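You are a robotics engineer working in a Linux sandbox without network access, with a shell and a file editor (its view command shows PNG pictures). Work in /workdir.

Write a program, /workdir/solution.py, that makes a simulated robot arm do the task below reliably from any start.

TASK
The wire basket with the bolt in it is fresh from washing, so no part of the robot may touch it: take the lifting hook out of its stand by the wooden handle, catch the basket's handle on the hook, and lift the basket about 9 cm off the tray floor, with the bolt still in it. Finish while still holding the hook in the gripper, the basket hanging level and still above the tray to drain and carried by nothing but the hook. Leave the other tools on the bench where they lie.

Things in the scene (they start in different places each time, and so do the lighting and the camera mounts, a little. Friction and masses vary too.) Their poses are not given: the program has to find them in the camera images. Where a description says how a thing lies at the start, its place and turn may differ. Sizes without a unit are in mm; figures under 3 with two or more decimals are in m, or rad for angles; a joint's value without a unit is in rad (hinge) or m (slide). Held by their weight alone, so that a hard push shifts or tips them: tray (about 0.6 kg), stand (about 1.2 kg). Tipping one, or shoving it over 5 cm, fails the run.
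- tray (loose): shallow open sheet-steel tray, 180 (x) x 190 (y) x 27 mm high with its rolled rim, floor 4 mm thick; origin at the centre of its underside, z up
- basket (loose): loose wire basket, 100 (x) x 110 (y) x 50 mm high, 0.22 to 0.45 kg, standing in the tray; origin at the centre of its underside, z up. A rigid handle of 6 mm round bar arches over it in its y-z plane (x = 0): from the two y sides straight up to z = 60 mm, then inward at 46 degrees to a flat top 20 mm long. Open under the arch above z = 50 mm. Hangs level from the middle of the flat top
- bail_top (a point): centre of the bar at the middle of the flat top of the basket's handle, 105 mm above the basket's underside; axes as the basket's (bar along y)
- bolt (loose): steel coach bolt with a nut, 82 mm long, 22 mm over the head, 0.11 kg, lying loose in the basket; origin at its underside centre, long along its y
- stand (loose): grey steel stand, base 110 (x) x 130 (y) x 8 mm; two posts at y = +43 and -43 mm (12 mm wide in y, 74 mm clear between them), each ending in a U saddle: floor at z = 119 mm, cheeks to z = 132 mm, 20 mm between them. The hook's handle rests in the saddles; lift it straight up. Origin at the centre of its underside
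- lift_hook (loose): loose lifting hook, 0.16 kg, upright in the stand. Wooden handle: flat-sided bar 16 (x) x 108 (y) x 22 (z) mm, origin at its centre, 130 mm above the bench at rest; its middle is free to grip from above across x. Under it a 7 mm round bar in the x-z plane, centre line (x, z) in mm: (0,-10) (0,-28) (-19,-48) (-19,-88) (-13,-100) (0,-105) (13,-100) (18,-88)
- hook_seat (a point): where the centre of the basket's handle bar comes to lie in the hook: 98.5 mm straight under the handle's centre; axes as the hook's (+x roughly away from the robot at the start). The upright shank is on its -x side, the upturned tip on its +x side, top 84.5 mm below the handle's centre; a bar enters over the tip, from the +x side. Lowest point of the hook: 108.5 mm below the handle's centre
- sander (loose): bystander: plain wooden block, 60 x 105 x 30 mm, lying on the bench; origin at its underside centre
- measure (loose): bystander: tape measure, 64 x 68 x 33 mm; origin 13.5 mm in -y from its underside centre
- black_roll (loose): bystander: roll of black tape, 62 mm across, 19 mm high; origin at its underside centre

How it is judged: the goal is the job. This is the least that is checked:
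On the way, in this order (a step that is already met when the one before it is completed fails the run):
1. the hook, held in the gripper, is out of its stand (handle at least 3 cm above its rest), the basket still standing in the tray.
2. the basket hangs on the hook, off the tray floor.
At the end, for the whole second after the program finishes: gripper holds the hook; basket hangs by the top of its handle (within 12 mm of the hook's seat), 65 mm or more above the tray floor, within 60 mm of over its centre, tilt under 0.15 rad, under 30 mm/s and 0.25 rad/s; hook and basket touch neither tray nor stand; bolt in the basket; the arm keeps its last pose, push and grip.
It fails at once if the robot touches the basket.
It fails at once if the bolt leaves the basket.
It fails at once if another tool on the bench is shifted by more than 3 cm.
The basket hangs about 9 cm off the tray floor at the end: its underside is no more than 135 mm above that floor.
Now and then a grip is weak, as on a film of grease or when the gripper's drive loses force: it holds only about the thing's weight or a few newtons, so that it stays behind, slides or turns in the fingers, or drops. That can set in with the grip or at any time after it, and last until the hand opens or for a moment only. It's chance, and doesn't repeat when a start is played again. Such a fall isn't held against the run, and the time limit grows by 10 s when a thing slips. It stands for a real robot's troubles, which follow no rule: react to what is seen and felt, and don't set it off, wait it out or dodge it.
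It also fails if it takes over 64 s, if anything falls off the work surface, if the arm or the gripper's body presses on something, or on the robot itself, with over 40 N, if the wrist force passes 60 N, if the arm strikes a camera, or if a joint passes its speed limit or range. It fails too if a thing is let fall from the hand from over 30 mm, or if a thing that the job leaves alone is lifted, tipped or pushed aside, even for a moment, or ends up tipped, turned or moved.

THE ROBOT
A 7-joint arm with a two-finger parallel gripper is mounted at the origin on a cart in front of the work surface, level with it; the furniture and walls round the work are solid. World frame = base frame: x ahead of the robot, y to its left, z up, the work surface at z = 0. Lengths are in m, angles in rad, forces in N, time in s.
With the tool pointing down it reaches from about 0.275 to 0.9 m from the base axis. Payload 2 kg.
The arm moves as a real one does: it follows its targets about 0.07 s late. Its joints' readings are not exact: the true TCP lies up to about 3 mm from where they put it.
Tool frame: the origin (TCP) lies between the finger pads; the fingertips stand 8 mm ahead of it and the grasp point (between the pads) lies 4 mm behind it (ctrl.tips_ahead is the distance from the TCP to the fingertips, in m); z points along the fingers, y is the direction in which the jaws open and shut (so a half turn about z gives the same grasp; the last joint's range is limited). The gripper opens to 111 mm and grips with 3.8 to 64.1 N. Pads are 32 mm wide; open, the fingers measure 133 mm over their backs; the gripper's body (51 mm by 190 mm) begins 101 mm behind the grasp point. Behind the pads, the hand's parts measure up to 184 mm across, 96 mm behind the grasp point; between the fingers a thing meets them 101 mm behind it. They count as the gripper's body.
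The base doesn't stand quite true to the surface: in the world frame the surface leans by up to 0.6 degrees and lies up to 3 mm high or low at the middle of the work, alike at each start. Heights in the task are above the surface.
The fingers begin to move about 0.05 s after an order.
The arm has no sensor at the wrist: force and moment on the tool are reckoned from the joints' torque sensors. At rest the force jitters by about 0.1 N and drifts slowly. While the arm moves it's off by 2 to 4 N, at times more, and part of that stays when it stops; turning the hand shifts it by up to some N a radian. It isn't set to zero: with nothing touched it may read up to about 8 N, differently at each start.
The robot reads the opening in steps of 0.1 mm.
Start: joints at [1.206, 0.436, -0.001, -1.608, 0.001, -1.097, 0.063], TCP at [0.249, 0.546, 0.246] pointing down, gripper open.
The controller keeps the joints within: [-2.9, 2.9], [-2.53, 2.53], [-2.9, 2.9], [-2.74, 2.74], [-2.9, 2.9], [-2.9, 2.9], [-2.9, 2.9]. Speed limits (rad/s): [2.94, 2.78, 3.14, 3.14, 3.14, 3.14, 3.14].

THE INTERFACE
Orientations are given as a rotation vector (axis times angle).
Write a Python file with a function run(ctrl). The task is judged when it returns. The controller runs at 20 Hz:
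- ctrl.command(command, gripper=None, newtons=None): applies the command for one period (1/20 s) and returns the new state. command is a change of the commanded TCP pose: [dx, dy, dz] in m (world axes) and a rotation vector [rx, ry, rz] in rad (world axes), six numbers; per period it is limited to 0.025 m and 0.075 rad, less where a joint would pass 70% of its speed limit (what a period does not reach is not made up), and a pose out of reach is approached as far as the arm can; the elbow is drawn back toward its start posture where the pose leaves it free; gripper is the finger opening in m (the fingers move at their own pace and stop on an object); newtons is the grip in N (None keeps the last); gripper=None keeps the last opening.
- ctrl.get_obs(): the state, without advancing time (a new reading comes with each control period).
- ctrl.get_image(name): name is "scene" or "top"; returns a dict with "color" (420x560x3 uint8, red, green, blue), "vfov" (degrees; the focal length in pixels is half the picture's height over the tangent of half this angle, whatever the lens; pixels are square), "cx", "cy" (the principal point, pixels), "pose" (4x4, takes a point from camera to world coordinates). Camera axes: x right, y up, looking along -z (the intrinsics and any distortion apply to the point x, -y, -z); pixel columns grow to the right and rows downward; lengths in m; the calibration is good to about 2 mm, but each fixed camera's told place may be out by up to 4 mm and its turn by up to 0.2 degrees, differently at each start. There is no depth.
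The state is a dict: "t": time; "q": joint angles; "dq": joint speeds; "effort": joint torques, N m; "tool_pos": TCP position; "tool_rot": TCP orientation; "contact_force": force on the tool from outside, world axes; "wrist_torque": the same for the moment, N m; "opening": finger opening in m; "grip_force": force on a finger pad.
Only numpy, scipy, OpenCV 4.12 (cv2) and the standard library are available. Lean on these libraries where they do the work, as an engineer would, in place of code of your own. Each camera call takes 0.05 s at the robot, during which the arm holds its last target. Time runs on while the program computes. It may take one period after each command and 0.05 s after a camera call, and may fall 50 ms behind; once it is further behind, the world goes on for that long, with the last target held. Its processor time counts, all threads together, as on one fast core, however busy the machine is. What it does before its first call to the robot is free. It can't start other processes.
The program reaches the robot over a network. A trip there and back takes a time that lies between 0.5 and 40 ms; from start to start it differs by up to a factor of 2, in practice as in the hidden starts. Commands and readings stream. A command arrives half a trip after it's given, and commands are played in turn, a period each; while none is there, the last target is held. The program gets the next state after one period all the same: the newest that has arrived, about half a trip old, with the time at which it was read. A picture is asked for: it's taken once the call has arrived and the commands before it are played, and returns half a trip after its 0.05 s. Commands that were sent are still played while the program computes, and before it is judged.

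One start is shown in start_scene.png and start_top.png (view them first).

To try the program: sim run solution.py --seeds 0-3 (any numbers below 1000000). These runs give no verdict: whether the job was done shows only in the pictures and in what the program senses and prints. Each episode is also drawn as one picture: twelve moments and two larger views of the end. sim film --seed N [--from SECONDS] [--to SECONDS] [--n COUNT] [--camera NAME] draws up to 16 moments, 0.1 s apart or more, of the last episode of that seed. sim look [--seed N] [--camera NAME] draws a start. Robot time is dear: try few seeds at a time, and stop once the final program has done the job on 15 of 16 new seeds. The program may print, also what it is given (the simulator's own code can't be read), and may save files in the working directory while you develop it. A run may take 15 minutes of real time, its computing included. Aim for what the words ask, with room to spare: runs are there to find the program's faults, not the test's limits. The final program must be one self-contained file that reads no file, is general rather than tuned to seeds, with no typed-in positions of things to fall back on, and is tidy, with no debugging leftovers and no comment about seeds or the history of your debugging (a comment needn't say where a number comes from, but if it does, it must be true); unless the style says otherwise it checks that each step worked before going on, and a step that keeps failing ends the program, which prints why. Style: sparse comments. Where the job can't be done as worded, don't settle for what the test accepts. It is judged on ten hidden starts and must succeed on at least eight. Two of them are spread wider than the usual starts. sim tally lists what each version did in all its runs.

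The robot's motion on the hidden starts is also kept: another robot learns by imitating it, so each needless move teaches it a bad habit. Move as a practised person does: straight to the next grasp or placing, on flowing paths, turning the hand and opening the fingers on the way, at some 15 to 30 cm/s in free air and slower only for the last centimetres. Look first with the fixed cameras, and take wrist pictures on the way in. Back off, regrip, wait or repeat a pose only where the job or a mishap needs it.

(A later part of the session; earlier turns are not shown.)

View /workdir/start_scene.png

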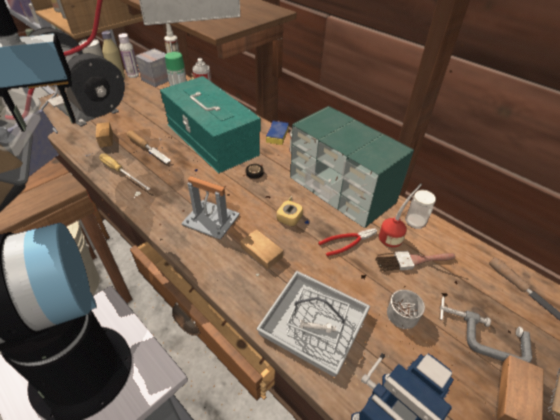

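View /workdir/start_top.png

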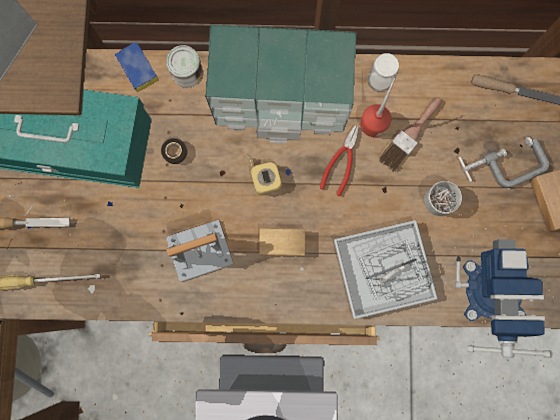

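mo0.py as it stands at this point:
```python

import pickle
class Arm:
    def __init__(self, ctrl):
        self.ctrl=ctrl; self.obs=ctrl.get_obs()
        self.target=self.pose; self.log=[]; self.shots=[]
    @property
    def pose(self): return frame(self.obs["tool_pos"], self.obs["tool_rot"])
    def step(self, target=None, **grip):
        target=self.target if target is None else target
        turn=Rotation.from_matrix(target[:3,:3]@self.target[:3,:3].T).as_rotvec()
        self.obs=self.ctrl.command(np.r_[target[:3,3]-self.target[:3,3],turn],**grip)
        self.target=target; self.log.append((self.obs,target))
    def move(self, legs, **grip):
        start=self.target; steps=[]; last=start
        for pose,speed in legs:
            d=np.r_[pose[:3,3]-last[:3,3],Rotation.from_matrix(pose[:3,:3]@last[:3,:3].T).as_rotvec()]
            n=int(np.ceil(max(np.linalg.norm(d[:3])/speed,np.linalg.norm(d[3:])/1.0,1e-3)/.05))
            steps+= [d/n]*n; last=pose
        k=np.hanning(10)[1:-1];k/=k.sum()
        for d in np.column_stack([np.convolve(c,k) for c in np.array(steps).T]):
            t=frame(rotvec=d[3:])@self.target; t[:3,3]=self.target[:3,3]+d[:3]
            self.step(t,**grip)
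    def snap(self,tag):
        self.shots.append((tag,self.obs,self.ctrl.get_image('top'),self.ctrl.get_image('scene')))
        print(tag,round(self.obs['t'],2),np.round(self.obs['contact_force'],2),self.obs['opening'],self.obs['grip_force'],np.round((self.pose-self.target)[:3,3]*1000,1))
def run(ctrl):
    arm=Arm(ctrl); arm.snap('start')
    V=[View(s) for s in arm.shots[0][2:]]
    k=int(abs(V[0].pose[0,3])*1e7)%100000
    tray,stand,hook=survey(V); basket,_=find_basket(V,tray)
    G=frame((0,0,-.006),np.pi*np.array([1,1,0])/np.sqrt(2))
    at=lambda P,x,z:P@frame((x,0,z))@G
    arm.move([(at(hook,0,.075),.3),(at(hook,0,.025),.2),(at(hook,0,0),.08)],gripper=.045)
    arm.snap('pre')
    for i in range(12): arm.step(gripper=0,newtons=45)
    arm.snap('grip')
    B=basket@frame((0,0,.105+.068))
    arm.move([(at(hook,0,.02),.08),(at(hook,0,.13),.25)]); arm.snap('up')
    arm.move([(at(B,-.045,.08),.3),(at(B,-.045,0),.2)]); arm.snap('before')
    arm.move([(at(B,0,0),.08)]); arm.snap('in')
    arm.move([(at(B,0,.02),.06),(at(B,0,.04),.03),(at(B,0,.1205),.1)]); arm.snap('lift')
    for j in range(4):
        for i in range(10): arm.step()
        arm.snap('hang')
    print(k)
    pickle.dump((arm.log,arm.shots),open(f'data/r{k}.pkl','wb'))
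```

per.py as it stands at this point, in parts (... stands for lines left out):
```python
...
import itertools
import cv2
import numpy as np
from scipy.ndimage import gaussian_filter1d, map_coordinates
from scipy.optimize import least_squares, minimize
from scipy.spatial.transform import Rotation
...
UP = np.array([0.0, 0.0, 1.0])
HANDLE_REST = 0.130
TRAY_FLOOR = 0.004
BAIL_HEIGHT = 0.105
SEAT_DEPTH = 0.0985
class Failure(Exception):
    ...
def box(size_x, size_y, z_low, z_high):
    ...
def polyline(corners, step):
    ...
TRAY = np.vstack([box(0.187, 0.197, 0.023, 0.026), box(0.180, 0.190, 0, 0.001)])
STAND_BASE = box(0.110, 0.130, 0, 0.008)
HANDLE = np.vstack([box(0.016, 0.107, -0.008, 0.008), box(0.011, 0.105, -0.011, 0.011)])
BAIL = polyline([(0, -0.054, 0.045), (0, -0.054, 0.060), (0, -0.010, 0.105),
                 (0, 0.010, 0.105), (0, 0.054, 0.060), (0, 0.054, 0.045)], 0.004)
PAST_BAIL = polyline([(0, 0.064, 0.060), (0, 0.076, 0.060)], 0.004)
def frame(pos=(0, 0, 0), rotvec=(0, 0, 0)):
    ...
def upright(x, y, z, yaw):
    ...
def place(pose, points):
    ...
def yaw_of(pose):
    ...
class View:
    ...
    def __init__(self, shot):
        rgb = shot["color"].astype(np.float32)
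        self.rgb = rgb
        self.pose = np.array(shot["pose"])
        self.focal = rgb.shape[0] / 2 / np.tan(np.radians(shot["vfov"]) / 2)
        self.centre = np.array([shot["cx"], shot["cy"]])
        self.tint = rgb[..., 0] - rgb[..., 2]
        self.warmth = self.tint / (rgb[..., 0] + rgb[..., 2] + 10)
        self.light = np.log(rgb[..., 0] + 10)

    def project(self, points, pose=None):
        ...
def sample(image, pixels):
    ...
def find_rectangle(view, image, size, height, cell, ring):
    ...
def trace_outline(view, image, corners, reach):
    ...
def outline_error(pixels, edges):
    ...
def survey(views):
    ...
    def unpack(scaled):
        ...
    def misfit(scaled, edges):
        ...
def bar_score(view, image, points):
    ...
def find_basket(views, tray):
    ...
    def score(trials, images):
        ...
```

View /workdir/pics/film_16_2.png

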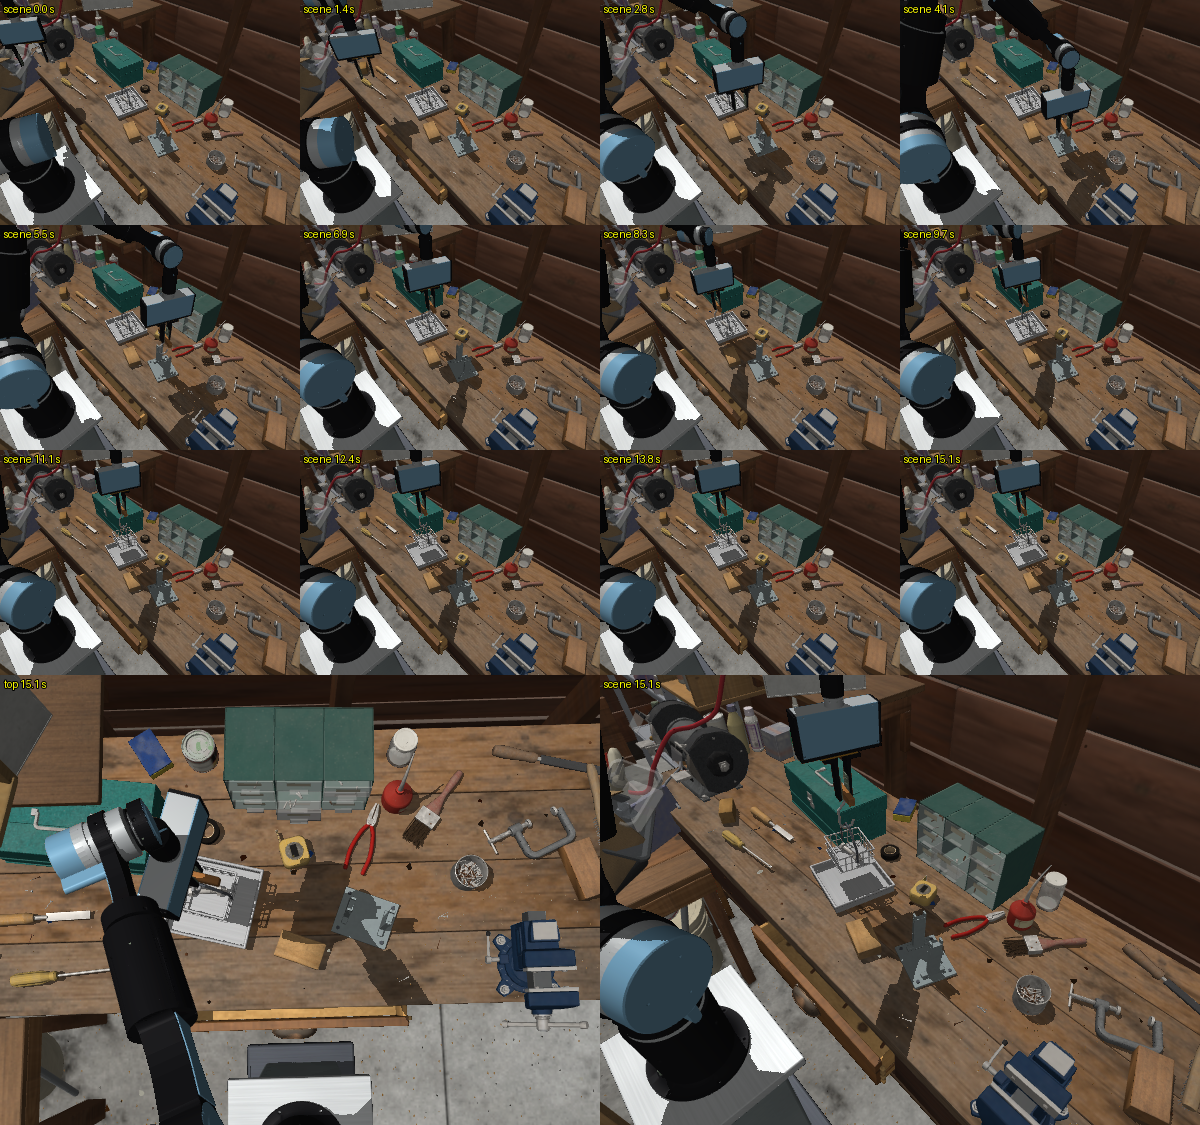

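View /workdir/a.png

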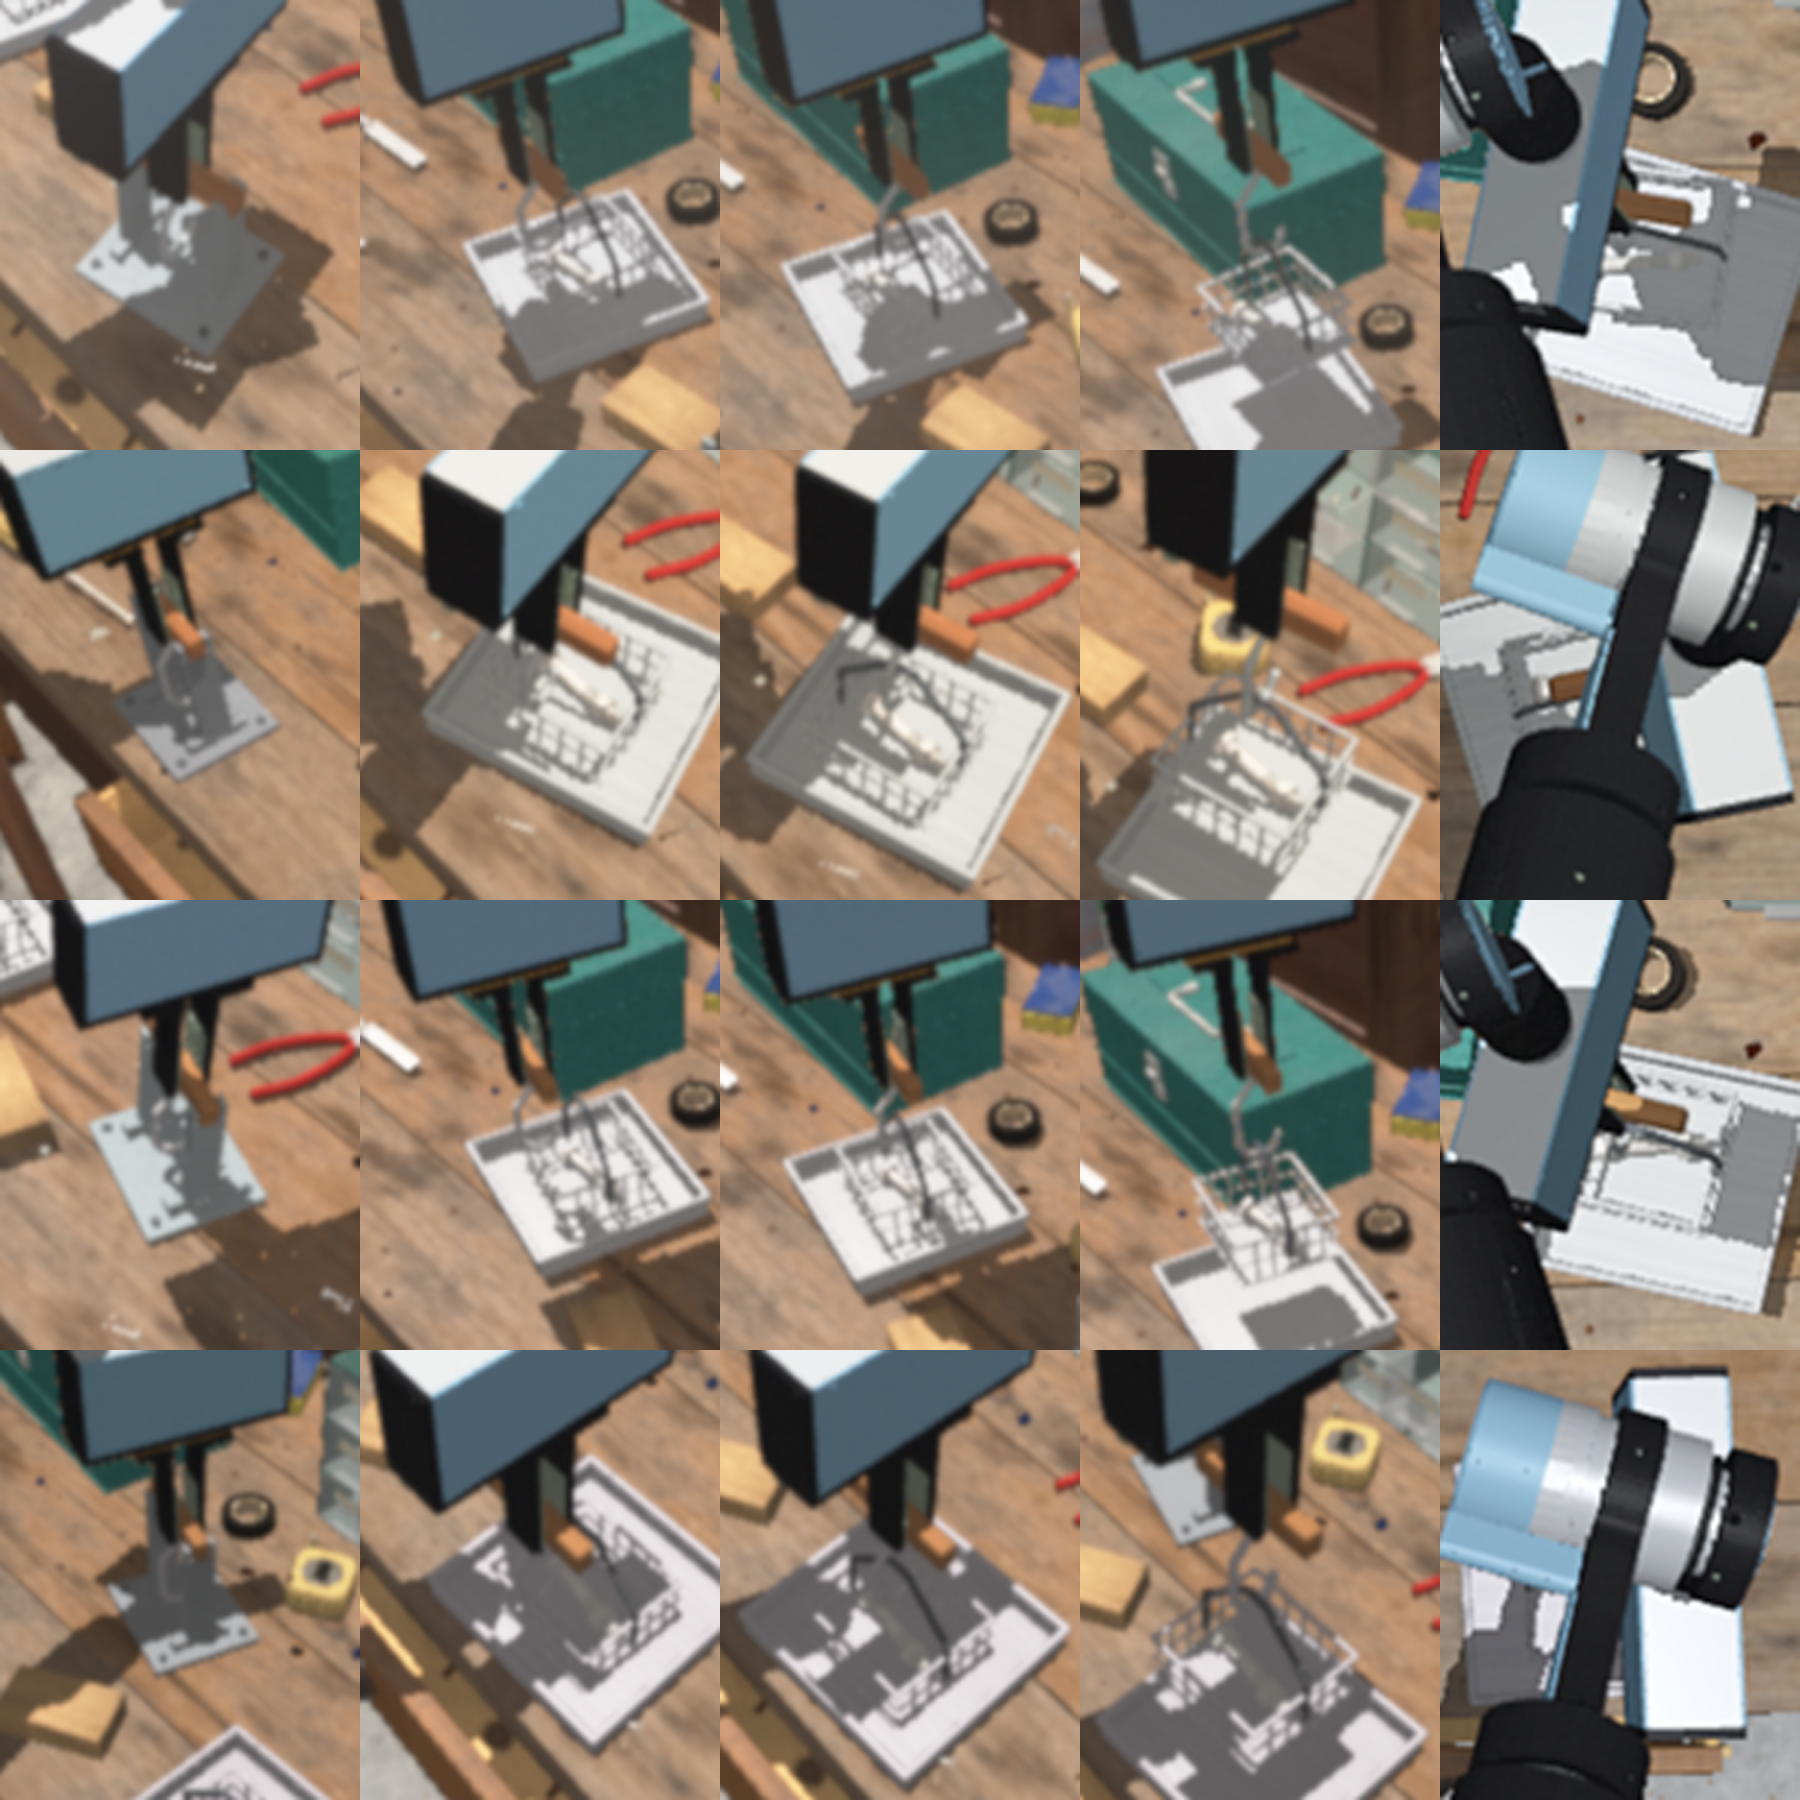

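```bash
cd /workdir; cat > t4.py <<'E'
import pickle,glob,sys
from per import *
np.set_printoptions(linewidth=200,suppress=True,legacy='1.25')
for k in [83049,5678,49664,4703]:
    log,shots=pickle.load(open(f'data/r{k}.pkl','rb'))
    v=View(shots[-1][3]); o=tuple(map(float,v.project(shots[-1][1]['tool_pos']-[0,0,.17])))
    P=[cv2.getRectSubPix(s[3]['color'][...,1],(70,70),o) for s in shots[6:]]
    print(k,[round(float(np.percentile(np.linalg.norm(cv2.calcOpticalFlowFarneback(a,b,None,.5,1,9,3,5,1.1,0),axis=2),90)),2) for a,b in zip(P,P[1:])])
    T=np.array([np.r_[o['wrist_torque'],o['contact_force']] for o,_ in log[-40:]]); print(T.std(0))
E
python3 t4.py; sed -i '/print(.scores/d;/print(np.round(scaled/d;/print(\[\[ (round/d' per.py; sed -i 's/for j in range(4)/for j in range(2)/' mo0.py;  cat per.py mo0.py > dev0.py; sim run dev0.py --seeds 12-19
```

```text
83049 [0.49, 0.3, 0.29, 0.37]
[0.01955697 0.04361703 0.00627638 0.19638056 0.07980118 0.10965524]
5678 [0.68, 0.43, 0.37, 0.25]
[0.01775269 0.04750893 0.01363842 0.2240233  0.21656168 0.15173142]
49664 [0.62, 0.29, 0.28, 0.25]
[0.00753667 0.01046392 0.0111611  0.18581681 0.14314999 0.1399963 ]
4703 [0.52, 0.25, 0.35, 0.26]
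[0.00842111 0.02238413 0.0053775  0.09736866 0.08115726 0.11938942]
seed 12: ran (13.25 s, 0.37 s of it while the program computed)
  peaks (forces smoothed over 0.04 s; joint_speed as a share of its limit): {'wrist_N': 5.85, 'joint_speed': 0.23}
  printed:
    start 0.0 [ 2.57  3.95 -1.07] 0.11114199999999999 0.0 [0. 0. 0.]
    [ 0.0083 -0.0131 -0.1642] -0.892 rival (0, 0)
    pre 2.82 [ 1.28  4.09 -1.06] 0.045018 0.0 [-0.   0.1  0.7]
    grip 3.52 [1.64 4.62 0.27] 0.01586 44.98414099216461 [0.1 0.2 0.3]
    up 4.67 [ 0.26  5.01 -2.59] 0.01586 44.985448122024536 [1.  0.5 2.9]
    before 7.23 [ 0.91  4.11 -2.87] 0.01586 44.98487055301666 [-2.  -0.1 -0.3]
    in 8.28 [ 1.11  4.1  -2.11] 0.01586 44.98568594455719 [ 0.1 -0.  -0.1]
    lift 10.64 [ 1.47  4.04 -6.14] 0.01586 44.98781740665436 [ 0.3 -0.1  0.9]
    hang 11.24 [ 0.97  3.44 -6.49] 0.01586 44.98701810836792 [ 0.  0. -0.]
    hang 11.85 [ 1.01  3.66 -6.17] 0.01586 44.988040924072266 [-0.1  0.1  0.4]
    16497
seed 13: ran (13.27 s, 0.31 s of it while the program computed)
  peaks (forces smoothed over 0.04 s; joint_speed as a share of its limit): {'wrist_N': 5.62, 'joint_speed': 0.24}
  printed:
    start 0.0 [-1.81  6.8   1.73] 0.11114199999999999 0.0 [0. 0. 0.]
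    [ 0.0112 -0.0059 -0.1588] -0.795 rival (0, 0)
    pre 3.12 [-0.26  7.94  2.98] 0.045018 0.0 [-0.1  0.3  0.6]
    grip 3.83 [0.25 7.73 1.49] 0.01586 44.955729246139526 [-0.2 -0.   0.2]
    up 5.03 [-0.47  7.62  1.39] 0.01586 44.955986738204956 [1.2 0.4 2.9]
    before 7.23 [ 0.26  6.76 -0.17] 0.01586 44.95614945888519 [-1.4  0.1 -0.5]
    in 8.29 [-1.05  7.4   1.11] 0.01586 44.95601713657379 [ 0.1  0.  -0.1]
    lift 10.65 [-0.51  6.51 -2.97] 0.01586 44.95619595050812 [ 0.3 -0.1  0.9]
    hang 11.25 [-0.57  6.89 -3.34] 0.01586 44.95585262775421 [0.1 0.  0.1]
    hang 11.86 [-0.69  6.66 -3.42] 0.01586 44.956321120262146 [-0.   0.1  0.4]
    99042
seed 14: ran (13.23 s, 0.34 s of it while the program computed)
  peaks (forces smoothed over 0.04 s; joint_speed as a share of its limit): {'wrist_N': 5.43, 'joint_speed': 0.28}
  printed:
    start 0.0 [ 2.21  1.2  -0.4 ] 0.11114199999999999 0.0 [0. 0. 0.]
    [0.0018 0.0055 0.0606] -0.716 rival (np.float64(-0.24), [0.005, -0.005, -0.185])
    pre 3.2 [ 2.26  1.75 -1.02] 0.045018 0.0 [-0.1  0.7  0.6]
    grip 3.9 [2.   2.71 0.69] 0.01586 44.98436450958252 [0.2 0.4 0.5]
    up 5.06 [ 2.32  1.61 -0.72] 0.01586 44.986554980278015 [ 0.9 -0.5  3. ]
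    before 7.21 [ 1.99  0.56 -2.71] 0.01586 44.98636722564697 [-1.7 -0.4 -0.2]
    in 8.27 [ 2.48  2.05 -2.24] 0.01586 44.9866783618927 [0.2 0.3 0.1]
    lift 10.62 [ 2.36  0.95 -5.49] 0.01586 44.98910129070282 [0.6 0.5 0.9]
    hang 11.22 [ 2.13  1.38 -6.01] 0.01586 44.98953402042389 [ 0.3 -0.   0.6]
    hang 11.83 [ 2.25  1.3  -6.05] 0.01586 44.98977720737457 [0.1 0.  0.3]
    61920
seed 15: ran (14.44 s, 0.34 s of it while the program computed)
  peaks (forces smoothed over 0.04 s; joint_speed as a share of its limit): {'wrist_N': 7.16, 'joint_speed': 0.33}
  printed:
    start 0.0 [-0.06 -0.76  0.63] 0.11114199999999999 0.0 [0. 0. 0.]
    [0.0114 0.0051 0.0253] -0.781 rival (np.float64(-0.54), [0.011, -0.02, -0.068])
    pre 4.25 [-2.17 -0.13  0.93] 0.045018 0.0 [-0.   0.3  0.4]
    grip 4.95 [-1.69 -0.09 -0.14] 0.015982 12.08607628941536 [0.2 0.  0.5]
    up 6.11 [-1.8  -0.55  1.01] 0.01586 44.999826550483704 [ 0.5 -0.2  2.7]
    before 8.42 [-1.16 -0.84 -0.22] 0.01586 44.99997138977051 [-1.3 -0.3 -0.7]
    in 9.47 [-1.68 -0.55  0.12] 0.01586 44.99972105026245 [ 0.3 -0.5  0. ]
    lift 11.82 [-0.25 -0.92 -4.86] 0.01586 44.99984800815582 [0.5 0.2 0.9]
    hang 12.43 [-0.42 -0.88 -4.65] 0.01586 45.00012159347534 [-0.1 -0.2  0.3]
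    hang 13.03 [-0.39 -1.25 -4.7 ] 0.01586 45.00036656856537 [ 0.1 -0.   0.4]
    85692
seed 16: ran (13.34 s, 0.38 s of it while the program computed)
  peaks (forces smoothed over 0.04 s; joint_speed as a share of its limit): {'wrist_N': 6.69, 'joint_speed': 0.4}
  printed:
    start 0.0 [2.31 0.04 2.01] 0.11114199999999999 0.0 [0. 0. 0.]
    [ 0.0066 -0.0085 -0.1517] -0.859 rival (np.float64(-0.34), [0.01, 0.014, -0.027])
    pre 2.43 [4.25 0.88 2.2 ] 0.045018 0.0 [0.1 0.1 0.7]
    grip 3.14 [4.08 0.19 5.48] 0.01586 44.97842252254486 [0.2 0.1 0.6]
    up 4.35 [4.24 0.83 1.17] 0.01586 44.98174488544464 [0.7 1.1 2.7]
    before 7.31 [ 3.1  -1.06 -1.  ] 0.01586 44.981746673583984 [-1.7  0.3  0.1]
    in 8.37 [2.54 0.07 0.56] 0.01586 44.98163402080536 [ 0.2  0.1 -0.1]
    lift 10.72 [ 3.14 -0.05 -3.54] 0.01586 44.9843555688858 [ 0.4 -0.2  0.9]
    hang 11.32 [ 3.13  0.18 -4.27] 0.01586 44.98419463634491 [0.  0.1 0.2]
    hang 11.93 [ 3.01  0.33 -4.47] 0.01586 44.9843430519104 [0.1 0.  0.5]
    49351
seed 17: ran (13.76 s, 0.31 s of it while the program computed)
  peaks (forces smoothed over 0.04 s; joint_speed as a share of its limit): {'wrist_N': 7.3, 'joint_speed': 0.36}
  printed:
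    start 0.0 [ 3.77  0.27 -2.13] 0.11114199999999999 0.0 [0. 0. 0.]
    [-0.0127 -0.009  -0.1652] -0.797 rival (np.float64(-0.48), [-0.016, -0.026, -0.231])
    pre 3.82 [ 3.88 -0.37 -1.02] 0.045018 0.0 [-0.   0.3  0.5]
    grip 4.52 [ 5.15 -0.84 -2.48] 0.01586 44.93724703788757 [0.2 0.  0.5]
    up 5.72 [ 3.17  0.25 -1.64] 0.01586 44.933064579963684 [ 0.5 -0.1  2.5]
    before 7.73 [ 3.3  -0.49 -2.85] 0.01586 44.932971596717834 [-1.1 -0.6 -1.1]
    in 8.79 [ 2.94  1.35 -3.13] 0.01586 44.93289113044739 [ 0.3 -0.4  0. ]
    lift 11.14 [ 4.22  0.71 -8.03] 0.01586 44.93441998958588 [0.5 0.2 0.9]
    hang 11.75 [ 4.07  0.47 -8.53] 0.01586 44.93408918380737 [ 0.  -0.2  0.4]
    hang 12.36 [ 4.03  0.35 -8.17] 0.01586 44.93430554866791 [ 0.  -0.   0.4]
    79791
seed 18: ran (13.37 s, 0.36 s of it while the program computed)
  peaks (forces smoothed over 0.04 s; joint_speed as a share of its limit): {'wrist_N': 7.6, 'joint_speed': 0.25}
  printed:
    start 0.0 [-1.8  -2.49  0.16] 0.11114199999999999 0.0 [0. 0. 0.]
    [ 0.0095  0.0033 -0.0341] -0.774 rival (0, 0)
    pre 3.02 [-1.58 -3.74  0.7 ] 0.045018 0.0 [-0.1 -0.   0.5]
    grip 3.73 [-1.32 -3.9  -0.51] 0.01586 44.990935921669006 [-0.1 -0.   0.3]
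    up 4.92 [-2.41 -3.82 -0.53] 0.01586 44.990968108177185 [1.2 0.2 2.9]
    before 7.33 [-3.05 -4.23 -1.08] 0.01586 44.9912291765213 [-1.5  0.4 -0.7]
    in 8.39 [-1.96 -3.26 -0.64] 0.01586 44.99112367630005 [ 0.2  0.1 -0. ]
    lift 10.75 [-1.59 -2.34 -7.37] 0.01586 44.991724491119385 [ 0.4 -0.2  1. ]
    hang 11.36 [-1.48 -2.75 -7.41] 0.01586 44.991549253463745 [ 0.1  0.  -0.1]
    hang 11.96 [-1.78 -2.88 -7.38] 0.01586 44.991719126701355 [0.  0.1 0.4]
    99884
seed 19: ran (13.2 s, 0.37 s of it while the program computed)
  peaks (forces smoothed over 0.04 s; joint_speed as a share of its limit): {'wrist_N': 6.83, 'joint_speed': 0.3}
  printed:
    start 0.0 [-1.88 -4.31  4.56] 0.11114199999999999 0.0 [0. 0. 0.]
    [ 0.0099  0.0101 -0.0331] -0.801 rival (0, 0)
    pre 2.52 [-2.28 -3.79  4.07] 0.045018 0.0 [0.  0.2 0.7]
    grip 3.23 [-1.36 -3.95  5.34] 0.01586 44.991275668144226 [ 0.2 -0.1  0.6]
    up 4.38 [-2.37 -2.96  3.3 ] 0.01586 44.99252200126648 [0.4 0.6 2.8]
    before 7.18 [-1.79 -3.79  1.29] 0.01586 44.99283850193024 [-1.6  0.1 -0.1]
    in 8.23 [-2.79 -3.19  1.59] 0.01586 44.99301731586456 [ 0.1 -0.  -0.1]
    lift 10.59 [-1.61 -3.   -2.99] 0.01586 44.99582648277283 [ 0.4 -0.1  0.9]
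    hang 11.19 [-1.67 -3.13 -3.14] 0.01586 44.9960732460022 [ 0.   0.1 -0. ]
    hang 11.8 [-1.37 -3.11 -2.95] 0.01586 44.99572992324829 [0.1 0.  0.4]
    486
seed 12 drawn, picture: /workdir/pics/film_24_12.png
seed 13 drawn, picture: /workdir/pics/film_24_13.png
seed 14 drawn, picture: /workdir/pics/film_24_14.png
seed 15 drawn, picture: /workdir/pics/film_24_15.png
seed 16 drawn, picture: /workdir/pics/film_24_16.png
seed 17 drawn, picture: /workdir/pics/film_24_17.png
seed 18 drawn, picture: /workdir/pics/film_24_18.png
seed 19 drawn, picture: /workdir/pics/film_24_19.png
8 run
```

```bash
cd /workdir; cat > t4.py <<'E'
import pickle,glob,sys
from per import *
np.set_printoptions(linewidth=200,suppress=True,legacy='1.25')
for f in glob.glob('data/r*.pkl'):
    log,shots=pickle.load(open(f,'rb'))
    g=np.array([o['grip_force'] for o,_ in log]); i=np.argmax(g>1)
    print(f,np.round(g[i:i+6]),g[i+4:].min())
    if '85692' in f:
        for o,t in log[i-6:i+26]: print(round(o['t'],2),o['opening'],round(o['grip_force'],1),o['tool_pos'][2].round(4),o['contact_force'].round(1))
    if '49664' in f:
        for o,t in log[-110:-36:2]: print(round(o['t'],2),o['tool_pos'].round(4),o['contact_force'].round(1),o['wrist_torque'].round(2))
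E
python3 t4.py
```

```text
data/r85692.pkl [45. 45. 45. 45. 25. 13.] 12.084077149629593
4.15 0.045018 0.0 0.125 [-1.7 -0.1  1.1]
4.2 0.045018 0.0 0.1235 [-1.9 -0.4  0.8]
4.25 0.045018 0.0 0.1228 [-2.2 -0.1  0.9]
4.4 0.045018 0.0 0.1224 [-2.3 -0.2  1.4]
4.45 0.038674 0.0 0.1225 [-2.3 -0.4  1.4]
4.5 0.027084 0.0 0.1225 [-2.4 -0.4  1.2]
4.55 0.01586 45.0 0.1226 [-0.8 -0.3 -0.2]
4.6 0.01586 44.9 0.1227 [-2.5 -0.3 -0.4]
4.65 0.01586 44.9 0.1227 [-2.6 -0.4 -0.6]
4.7 0.01586 44.9 0.1227 [-1.8 -0.4 -0.7]
4.75 0.01586 25.3 0.1228 [-1.6 -0.4 -1. ]
4.8 0.015982 13.2 0.1228 [-1.7 -0.1 -0.3]
4.85 0.015982 12.2 0.1229 [-1.6 -0.1 -0.4]
4.9 0.015982 12.1 0.1229 [-1.8 -0.1 -0.3]
4.95 0.015982 12.1 0.1229 [-1.7 -0.1 -0.1]
5.11 0.015982 12.1 0.1229 [-1.3  0.  -0.1]
5.16 0.015982 12.1 0.1229 [-1.2 -0.2 -0.2]
5.21 0.015982 12.1 0.1231 [-2.  -0.4 -0.5]
5.26 0.015982 12.1 0.1238 [-0.7 -0.7 -0.7]
5.31 0.01586 45.0 0.1251 [-0.4 -0.5 -2. ]
5.36 0.01586 45.0 0.1276 [-0.  -0.9 -2.7]
5.41 0.01586 45.0 0.1312 [ 0.3 -1.1 -2.4]
5.46 0.01586 45.0 0.136 [-0.1 -1.2 -2. ]
5.51 0.01586 45.0 0.1421 [-1.6 -0.7 -1. ]
5.56 0.01586 45.0 0.1496 [-2.3  0.2 -1.1]
5.61 0.01586 45.0 0.1588 [-1.7  0.1 -2.2]
5.66 0.01586 45.0 0.1697 [-0.9 -0.1 -1.7]
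5.71 0.01586 45.0 0.1818 [-1.7 -0.3 -0.2]
5.76 0.01586 45.0 0.1946 [-2.  -0.5 -0.1]
5.81 0.01586 45.0 0.2075 [-3.  -1.1 -1.1]
5.86 0.01586 45.0 0.22 [-2.  -1.1  0.1]
5.91 0.01586 45.0 0.2316 [-1.5 -2.1  0.5]
data/r49664.pkl [45. 45. 45. 45. 45. 45.] 44.96328055858612
7.63 [0.5092 0.2007 0.2003] [-0.5 -1.2 -6.3] [ 0.14  0.29 -0.09]
7.73 [0.509  0.1992 0.1826] [ 0.2 -1.1 -7.4] [ 0.15  0.34 -0.07]
7.83 [0.5087 0.199  0.1726] [-0.1 -0.9 -7.5] [ 0.14  0.33 -0.05]
8.04 [0.5095 0.1994 0.1722] [ 0.1 -0.9 -6.3] [ 0.17  0.36 -0.06]
8.14 [0.5103 0.1996 0.1731] [-0.6 -0.8 -6.5] [ 0.16  0.35 -0.07]
8.24 [0.5132 0.1997 0.1743] [-1.2 -0.6 -6.3] [ 0.17  0.36 -0.08]
8.34 [0.5185 0.1989 0.1745] [-1.  -0.6 -6.3] [ 0.19  0.37 -0.07]
8.44 [0.5258 0.1966 0.1736] [ 0.8 -0.8 -6.4] [ 0.16  0.37 -0.03]
8.54 [0.5331 0.1937 0.1726] [-0.  -1.3 -6.6] [ 0.18  0.34 -0.1 ]
8.64 [0.5403 0.1913 0.1723] [-0.2 -2.  -6.2] [ 0.2   0.31 -0.13]
8.74 [0.5472 0.1893 0.1725] [ 0.2 -1.5 -6.7] [ 0.19  0.32 -0.11]
8.84 [0.5521 0.188  0.1724] [ 0.8 -1.8 -6. ] [ 0.17  0.29 -0.12]
8.94 [0.5537 0.1877 0.1723] [ 0.7 -1.2 -6.5] [ 0.22  0.36 -0.09]
9.14 [0.5535 0.1875 0.1724] [ 0.6 -1.6 -6.4] [ 0.21  0.35 -0.09]
9.24 [0.553  0.1876 0.1729] [ 0.6 -1.7 -7.2] [ 0.21  0.4  -0.1 ]
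9.34 [0.5529 0.1877 0.1759] [ 0.7 -1.5 -7. ] [ 0.2   0.4  -0.09]
9.44 [0.5532 0.1879 0.1816] [ 0.2 -1.7 -6.5] [ 0.2   0.35 -0.13]
9.54 [0.5536 0.188  0.1881] [-0.6 -2.2 -6.2] [ 0.22  0.3  -0.17]
9.64 [0.5538 0.1881 0.1932] [-0.1 -1.4 -5.3] [ 0.17  0.28 -0.11]
9.74 [0.5537 0.188  0.1966] [ 0.1 -1.2 -5.8] [ 0.17  0.32 -0.08]
9.84 [0.5534 0.1879 0.199 ] [-0.4 -1.  -6. ] [ 0.15  0.31 -0.08]
9.94 [0.5533 0.1879 0.2015] [-0.4 -1.3 -6.9] [ 0.2   0.37 -0.09]
10.04 [0.553  0.1879 0.2041] [ -0.4  -1.  -10.1] [ 0.19  0.34 -0.1 ]
10.14 [0.5529 0.1878 0.2069] [  0.1  -1.3 -10.8] [ 0.21  0.42 -0.09]
10.24 [0.553  0.1878 0.2103] [ -0.   -1.7 -10.9] [ 0.23  0.41 -0.12]
10.34 [0.5529 0.1877 0.2152] [  0.   -1.  -11.2] [ 0.2   0.43 -0.06]
10.44 [0.553  0.1877 0.2232] [  0.6  -1.5 -11. ] [ 0.21  0.42 -0.1 ]
10.54 [0.5534 0.1878 0.2332] [ -0.2  -1.4 -10.4] [ 0.21  0.34 -0.11]
10.64 [0.5535 0.1879 0.2432] [  0.5  -1.2 -10.4] [ 0.19  0.41 -0.08]
10.74 [0.5534 0.1878 0.2526] [  0.9  -0.8 -10.5] [ 0.19  0.43 -0.05]
10.84 [0.5532 0.1878 0.2618] [  0.   -1.9 -10.3] [ 0.22  0.39 -0.13]
10.94 [0.5531 0.1877 0.2711] [  0.4  -2.  -10.8] [ 0.24  0.45 -0.13]
11.04 [0.5531 0.1876 0.2805] [  0.3  -2.  -10.3] [ 0.23  0.42 -0.14]
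11.14 [0.5533 0.1878 0.2887] [ 0.2 -1.  -9.4] [ 0.17  0.37 -0.07]
11.24 [0.5535 0.1879 0.2932] [ 0.1 -1.1 -8.7] [ 0.17  0.32 -0.08]
11.45 [0.5533 0.1877 0.2938] [ 0.  -1.3 -9.5] [ 0.16  0.31 -0.09]
11.55 [0.5533 0.1877 0.2938] [ 0.1 -1.1 -9.2] [ 0.17  0.33 -0.09]
data/r99884.pkl [45. 45. 45. 45. 45. 45.] 44.98971462249756
data/r99042.pkl [45. 45. 45. 45. 45. 45.] 44.95528221130371
data/r61920.pkl [45. 45. 45. 45. 45. 45.] 44.983819127082825
data/r4703.pkl [45. 45. 45. 45. 45. 45.] 44.959659576416016
data/r5678.pkl [45. 45. 45. 45. 45. 45.] 44.97131824493408
data/r79791.pkl [45. 45. 45. 45. 45. 45.] 44.93122100830078
data/r83049.pkl [45. 45. 45. 45. 45. 45.] 44.9434357881546
data/r16497.pkl [45. 45. 45. 45. 45. 45.] 44.98387634754181
data/r49351.pkl [45. 45. 45. 45. 45. 45.] 44.97825801372528
data/r486.pkl [45. 45. 45. 45. 45. 45.] 44.99118089675903
```

```bash
cd /workdir; cat > hv.py <<'E'


def hull_of(pixels):
    return cv2.convexHull(np.round(pixels * 16).astype(np.int32))


def wood_map(view, wood):
    """+1 where the picture has the colour of the hook's handle, falling to -1 elsewhere."""
    apart = np.linalg.norm((view.chroma - wood) / (0.17, 0.20), axis=-1)
    return np.clip(2.5 * (1 - apart), -1, 1).astype(np.float32)


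def handle_cover(view, likeness, poses):
    """Mean wood likeness over the handle, for each of a stack of hook poses."""
    points = HANDLE_FILL @ poses[..., :3, :3].swapaxes(-1, -2) + poses[..., None, :3, 3]
    return sample(likeness, view.project(points)).mean(-1)


def unhidden(view, likeness, hand):
    """Blank the pixels where the hand stands between the camera and a held handle."""
    side = np.sign((view.pose[:3, 3] - hand[:3, 3]) @ hand[:3, 0])
    for part in (FINGER + (0.014 * side, 0, 0), HAND_BODY):
        cv2.fillConvexPoly(likeness, hull_of(view.project(place(hand, part))), 0, shift=4)
    return likeness


def find_slip(view, wood, hand):
    """Pose of the held hook relative to where it was gripped, and how well it is seen."""
    likeness = cv2.GaussianBlur(unhidden(view, wood_map(view, wood), hand), (0, 0), 1.0)
    cover = handle_cover(view, likeness, hand @ SLIP_POSES)
    best = np.argmax(cover - (SLIPS ** 2) @ (400, 0, 0.5))
    return SLIP_POSES[best], cover[best]
GRIP_DEPTH=.006
HANDLE_FILL = np.array(list(itertools.product((-0.006, 0.006), np.linspace(-0.051, 0.051, 18), (-0.008, 0, 0.008))))
FINGER = box(0.012, 0.032, -GRIP_DEPTH - 0.008, 0.1)
HAND_BODY = box(0.190, 0.051, 0.1 - GRIP_DEPTH, 0.2)
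SLIPS = np.array(list(itertools.product(np.arange(-4, 5) * 0.003, np.arange(-30, 13) * 0.001, np.arange(-6, 7) * 0.07)))
SLIP_POSES = np.array([frame((0, y, z), (turn, 0, 0)) for y, z, turn in SLIPS])
E
sed -i 's/^        self.light = np.log(rgb\[..., 0\] + 10)/&\n        self.chroma = -np.diff(np.log(rgb + 2), axis=-1)/; /rival/d' per.py
cat per.py hv.py > p2.py; cat > t5.py <<'E'
import pickle,glob,sys,time
from p2 import *
np.set_printoptions(linewidth=200,suppress=True,legacy='1.25')
rows=[]
for f in glob.glob('data/r*.pkl'):
    log,shots=pickle.load(open(f,'rb'))
    V=[View(s) for s in shots[0][2:]]; T=survey(V); B,_=find_basket(V,T[0])
    wood=np.median(cv2.remap(V[1].chroma,V[1].project(place(T[2],HANDLE_FILL*.6))[None].astype('f'),None,1)[0],0)
    G=frame((0,0,-.006),np.pi*np.array([1,1,0])/np.sqrt(2)); out=[];row=[]
    for i in (2,3,4,5,6):
        v=View(shots[i][3]); o=shots[i][1]; hand=frame(o['tool_pos'],o['tool_rot'])@np.linalg.inv(G)
        t=time.time();s,c=find_slip(v,wood,hand);t=time.time()-t; out.append("%3d %3d %5.2f %4.2f"%(round(s[1,3]*1e3),round(s[2,3]*1e3),s[2,1],c))
        if i in (2,4,5):
          p=tuple(map(float,v.project(hand[:3,3])))
          row+=[cv2.getRectSubPix(shots[i][3]['color'],(70,70),p),cv2.cvtColor((cv2.getRectSubPix(unhidden(v,wood_map(v,wood),hand),(70,70),p)*127+128).astype('uint8'),8)]
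    rows.append(np.hstack(row))
    L=np.array([(o['tool_pos'][2],o['contact_force'][2]) for o,_ in log if shots[5][1]['t']+.4<o['t']<shots[6][1]['t']-.5])
    st=[L[j-5:j,1].mean()-L[j:j+5,1].mean() for j in range(5,len(L)-5)]; j=np.argmax(st)+5
    print(f[6:11],wood.round(2),' | '.join(out),'step %.1f at %.1f'%(max(st),1e3*(L[j,0]+.006-.2035-B[2,3])))
print(t)
cv2.imwrite('a.png',cv2.resize(np.hstack([np.vstack(rows[:6]),np.vstack(rows[6:12])]),None,fx=2.2,fy=2.2)[...,::-1])
E
python3 t5.py
```

View /workdir/a.png

```text
85692 [0.39 0.4 ]   0  -3 -0.07 0.25 |  -3 -11 -0.14 0.42 |  -9  -2 -0.21 0.56 |  -9  -2 -0.21 0.51 |  -6  -3 -0.21 0.46 step 5.8 at 1.5
49664 [0.36 0.42]   0  -8 -0.14 0.21 |   6 -10  0.00 0.37 |   0 -11 -0.14 0.37 |   0  -9 -0.21 0.33 |   0  -8 -0.21 0.32 step 4.3 at -0.0
99884 [0.34 0.41]  -6   0 -0.21 0.38 |  -6  -4 -0.21 0.41 |   0  -5 -0.07 0.26 |   0  -3 -0.07 0.30 |  -3  -5  0.00 0.38 step 5.0 at 1.4
99042 [0.38 0.42]  -3  -9 -0.34 0.46 |   0 -11 -0.28 0.50 |   3 -10 -0.07 0.25 |   3  -6 -0.07 0.32 |   3  -6  0.00 0.40 step 4.1 at -1.4
61920 [0.34 0.35]   0   4  0.00 0.27 |  -3   0  0.00 0.41 |   3  -3  0.00 0.29 |   0  -3 -0.07 0.32 |  -6  -4  0.00 0.41 step 3.0 at 0.1
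4703. [0.36 0.41]   0  -8 -0.28 0.28 |   0  -8 -0.21 0.35 |   3  -5 -0.07 0.26 |   3 -10 -0.14 0.28 |   3  -4  0.00 0.39 step 4.7 at -1.4
5678. [0.44 0.43]  -3  -4 -0.28 0.34 |  -3  -5 -0.21 0.40 |   0  -1  0.00 0.23 |   0  -2 -0.07 0.33 |   0  -2  0.00 0.34 step 5.7 at -0.0
79791 [0.4  0.43]   0  -1 -0.07 0.22 |   0  -9 -0.14 0.48 |  -6  -7 -0.28 0.56 |  -6  -7 -0.28 0.50 |  -3  -8 -0.21 0.46 step 4.3 at 0.0
83049 [0.36 0.35]   0  -5 -0.07 0.22 |  -3 -10 -0.14 0.39 |   0  -4 -0.07 0.32 |  -3  -5 -0.21 0.28 |  -3  -4 -0.21 0.28 step 4.7 at -0.1
16497 [0.38 0.41]  -3  -1 -0.28 0.51 |  -3  -5 -0.28 0.33 |   3  -6 -0.07 0.31 |   0  -5 -0.07 0.30 |  -3  -4  0.00 0.41 step 3.7 at -1.4
49351 [0.41 0.41]  -3   7  0.00 0.25 |   0   0  0.00 0.42 |   3  -6 -0.07 0.24 |   3  -4 -0.07 0.26 |  -3  -7 -0.07 0.41 step 4.3 at -0.1
486.p [0.39 0.45]  -3  -8 -0.28 0.25 |   3  -9 -0.07 0.31 |   3 -14 -0.07 0.28 |   3 -12 -0.07 0.33 |   3  -9  0.00 0.41 step 4.5 at -1.4
0.031078100204467773
```

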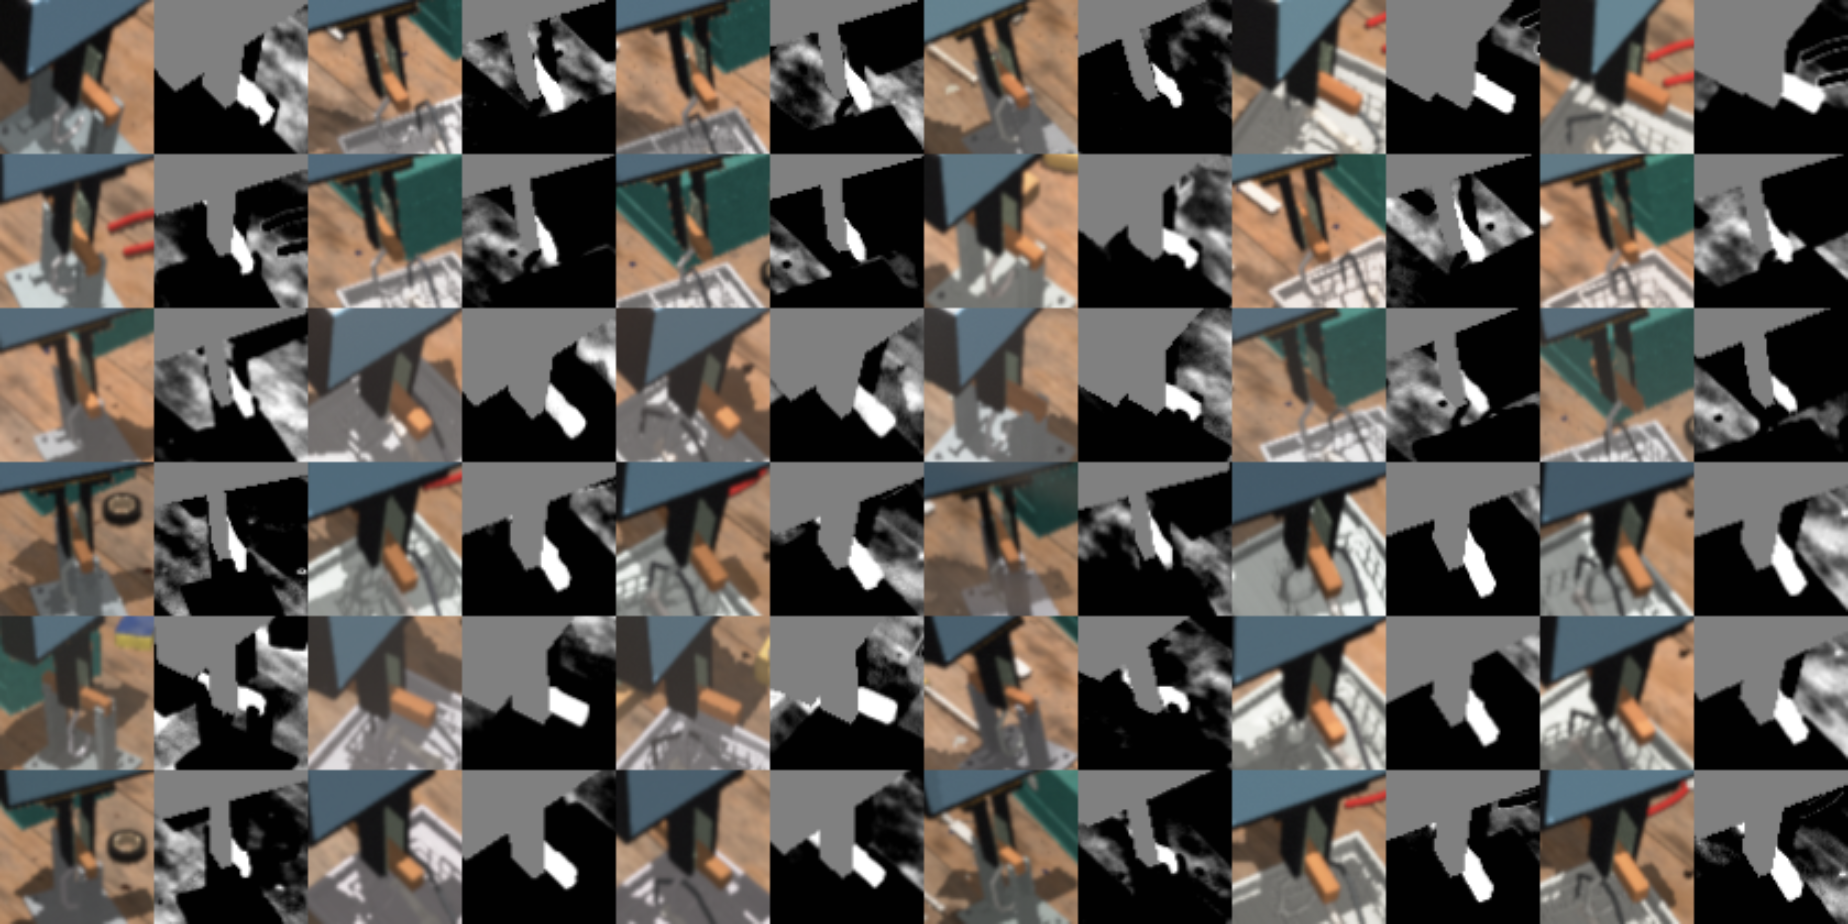

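```bash
cd /workdir; cat > hv.py <<'E'


def wood_map(view, wood):
    """1 where the picture has the colour of the hook's handle, falling to 0 elsewhere."""
    apart = np.linalg.norm(view.chroma - wood, axis=-1)
    return np.clip(1.2 - apart / 0.3, 0, 1).astype(np.float32)


def find_slip(view, wood, hand):
    """How far the held hook has slid down and turned in the fingers, and how well it is seen."""
    likeness = wood_map(view, wood)
    near = np.sign((view.pose[:3, 3] - hand[:3, 3]) @ hand[:3, 1])
    stub = HANDLE * (1, 0.4, 1) + (0, near * 0.032, 0)
    middle = place(hand, stub.mean(0))
    outward = np.diff(view.project(np.array([hand[:3, 3], middle])), axis=0)[0]
    outward /= np.hypot(*outward)
    shifts = np.array(list(itertools.product(np.arange(-4, 5) * 0.0015, (-0.003, 0, 0.003), np.arange(-32, 13) * 0.001)))
    moves = (view.project(middle + shifts @ hand[:3, :3].T) - view.project(middle))[:, None]
    found = []
    for turn in np.arange(-5, 6) * 0.1:
        pixels = view.project(place(hand @ frame(rotvec=(turn, 0, 0)), stub))
        hull = cv2.convexHull(pixels.astype(np.float32))[:, 0]
        rim = polyline(np.vstack([hull, hull[:1]]), 1.5)
        normal = np.gradient(rim, axis=0)[:, ::-1] * (1, -1)
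        free = normal @ outward > -0.6
        rim, normal = rim[free] + moves, normal[free]
        contrast = (sample(likeness, rim - normal) - sample(likeness, rim + normal)).mean(1)
        merit = contrast - shifts ** 2 @ (3000, 5000, 100) - 0.6 * turn ** 2
        best = merit.argmax()
        found.append((merit[best], -shifts[best, 2], turn, contrast[best]))
    return max(found)[1:]
HANDLE_FILL = np.array(list(itertools.product((-0.006, 0.006), np.linspace(-0.051, 0.051, 18), (-0.008, 0, 0.008))))
E
cat per.py hv.py > p2.py; python3 - <<'E'
import re
s=open('t5.py').read()
a=s.index("        t=time.time();s,c"); b=s.index("    L=np.array")
s=s[:a]+'''        t=time.time();s,r,c=find_slip(v,wood,hand);t=time.time()-t; s2,r2,c2=find_slip(v,wood,hand@frame((0,0,.015),(.3,0,0))); out.append("%3d %4.1f %4.2f (%2d %4.1f)"%(round(s*1e3),r,c,round(s2*1e3),r2))
'''+s[b:s.index("cv2.imwrite")]
open('t5.py','w').write(s)
E
python3 t5.py
```

```text
85692 [0.39 0.4 ]  -3  0.1 0.62 (12 -0.2) |   3  0.0 0.51 (17 -0.2) |   0  0.0 0.71 ( 7  0.0) |  -5  0.2 0.68 ( 7  0.0) |   0  0.0 0.94 ( 9 -0.1) step 5.8 at 1.5
49664 [0.36 0.42]  -2  0.1 0.67 ( 7  0.0) |   1  0.1 0.65 (11  0.0) |  -8  0.1 0.79 ( 2  0.0) |  -6  0.0 0.87 ( 1  0.0) |  -8  0.1 0.93 ( 6 -0.1) step 4.3 at -0.0
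99884 [0.34 0.41]  -3  0.0 0.80 ( 5  0.0) |   4 -0.1 0.94 ( 9 -0.1) |  -1  0.0 0.76 ( 9 -0.1) |  -1  0.0 0.64 (13 -0.2) |   1  0.0 0.41 (12 -0.1) step 5.0 at 1.4
99042 [0.38 0.42]  -5  0.0 0.86 ( 1  0.0) |  -3  0.0 0.94 ( 7 -0.1) |  -4  0.1 0.84 ( 8 -0.1) |  -1  0.0 0.72 (14 -0.2) |   1  0.0 0.71 (14 -0.2) step 4.1 at -1.4
61920 [0.34 0.35]  -3  0.0 0.60 (11 -0.2) |  -4  0.1 0.69 (12 -0.2) |   2  0.0 0.90 (14 -0.2) |  -3  0.0 0.74 (14 -0.2) |   3  0.0 0.50 (13 -0.1) step 3.0 at 0.1
4703. [0.36 0.41]  -4 -0.1 0.79 ( 3 -0.1) |  -4  0.0 0.87 (11 -0.2) |   0 -0.1 0.84 (13 -0.3) |  -7  0.1 0.84 (14 -0.1) |  -1  0.0 0.48 (12 -0.2) step 4.7 at -1.4
5678. [0.44 0.43]  -2  0.0 0.89 ( 7 -0.1) |  -2  0.0 0.76 ( 6  0.0) |  -2  0.0 0.82 (13 -0.2) |   0  0.0 0.73 (12 -0.2) |   3  0.0 0.64 (14 -0.2) step 5.7 at -0.0
79791 [0.4  0.43]  -6  0.1 0.61 (12 -0.1) |   0  0.0 0.44 (14 -0.1) |  -3  0.0 0.77 ( 7 -0.1) |  -3  0.0 0.72 ( 5 -0.1) |  -1  0.0 0.94 ( 9 -0.1) step 4.3 at 0.0
83049 [0.36 0.35]   1  0.1 0.53 (16 -0.1) |   3  0.0 0.44 (17 -0.2) |  -8  0.1 0.68 ( 6 -0.1) |  -4  0.0 0.74 (10 -0.2) |  -4  0.0 0.81 ( 7 -0.2) step 4.7 at -0.1
16497 [0.38 0.41]  -6 -0.1 0.84 ( 1 -0.2) |  -2  0.0 0.70 ( 9 -0.1) |  -6  0.1 0.89 (10 -0.1) |  -5  0.1 0.90 (15 -0.2) |  -4  0.1 0.52 (15 -0.2) step 3.7 at -1.4
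49351 [0.41 0.41]  -7  0.0 0.66 ( 7 -0.2) |  -2  0.0 0.59 ( 8 -0.1) |  -7  0.1 0.82 ( 9 -0.1) |  -6  0.1 0.71 ( 4  0.0) |   0  0.0 0.46 (14 -0.2) step 4.3 at -0.1
486.p [0.39 0.45]  -3  0.0 0.72 (10 -0.1) |  -4  0.1 0.90 (11 -0.1) |   5  0.0 0.92 (18  0.0) |   4  0.0 0.83 (16  0.0) |   2  0.1 0.75 (20 -0.2) step 4.5 at -1.4
0.017162322998046875
```

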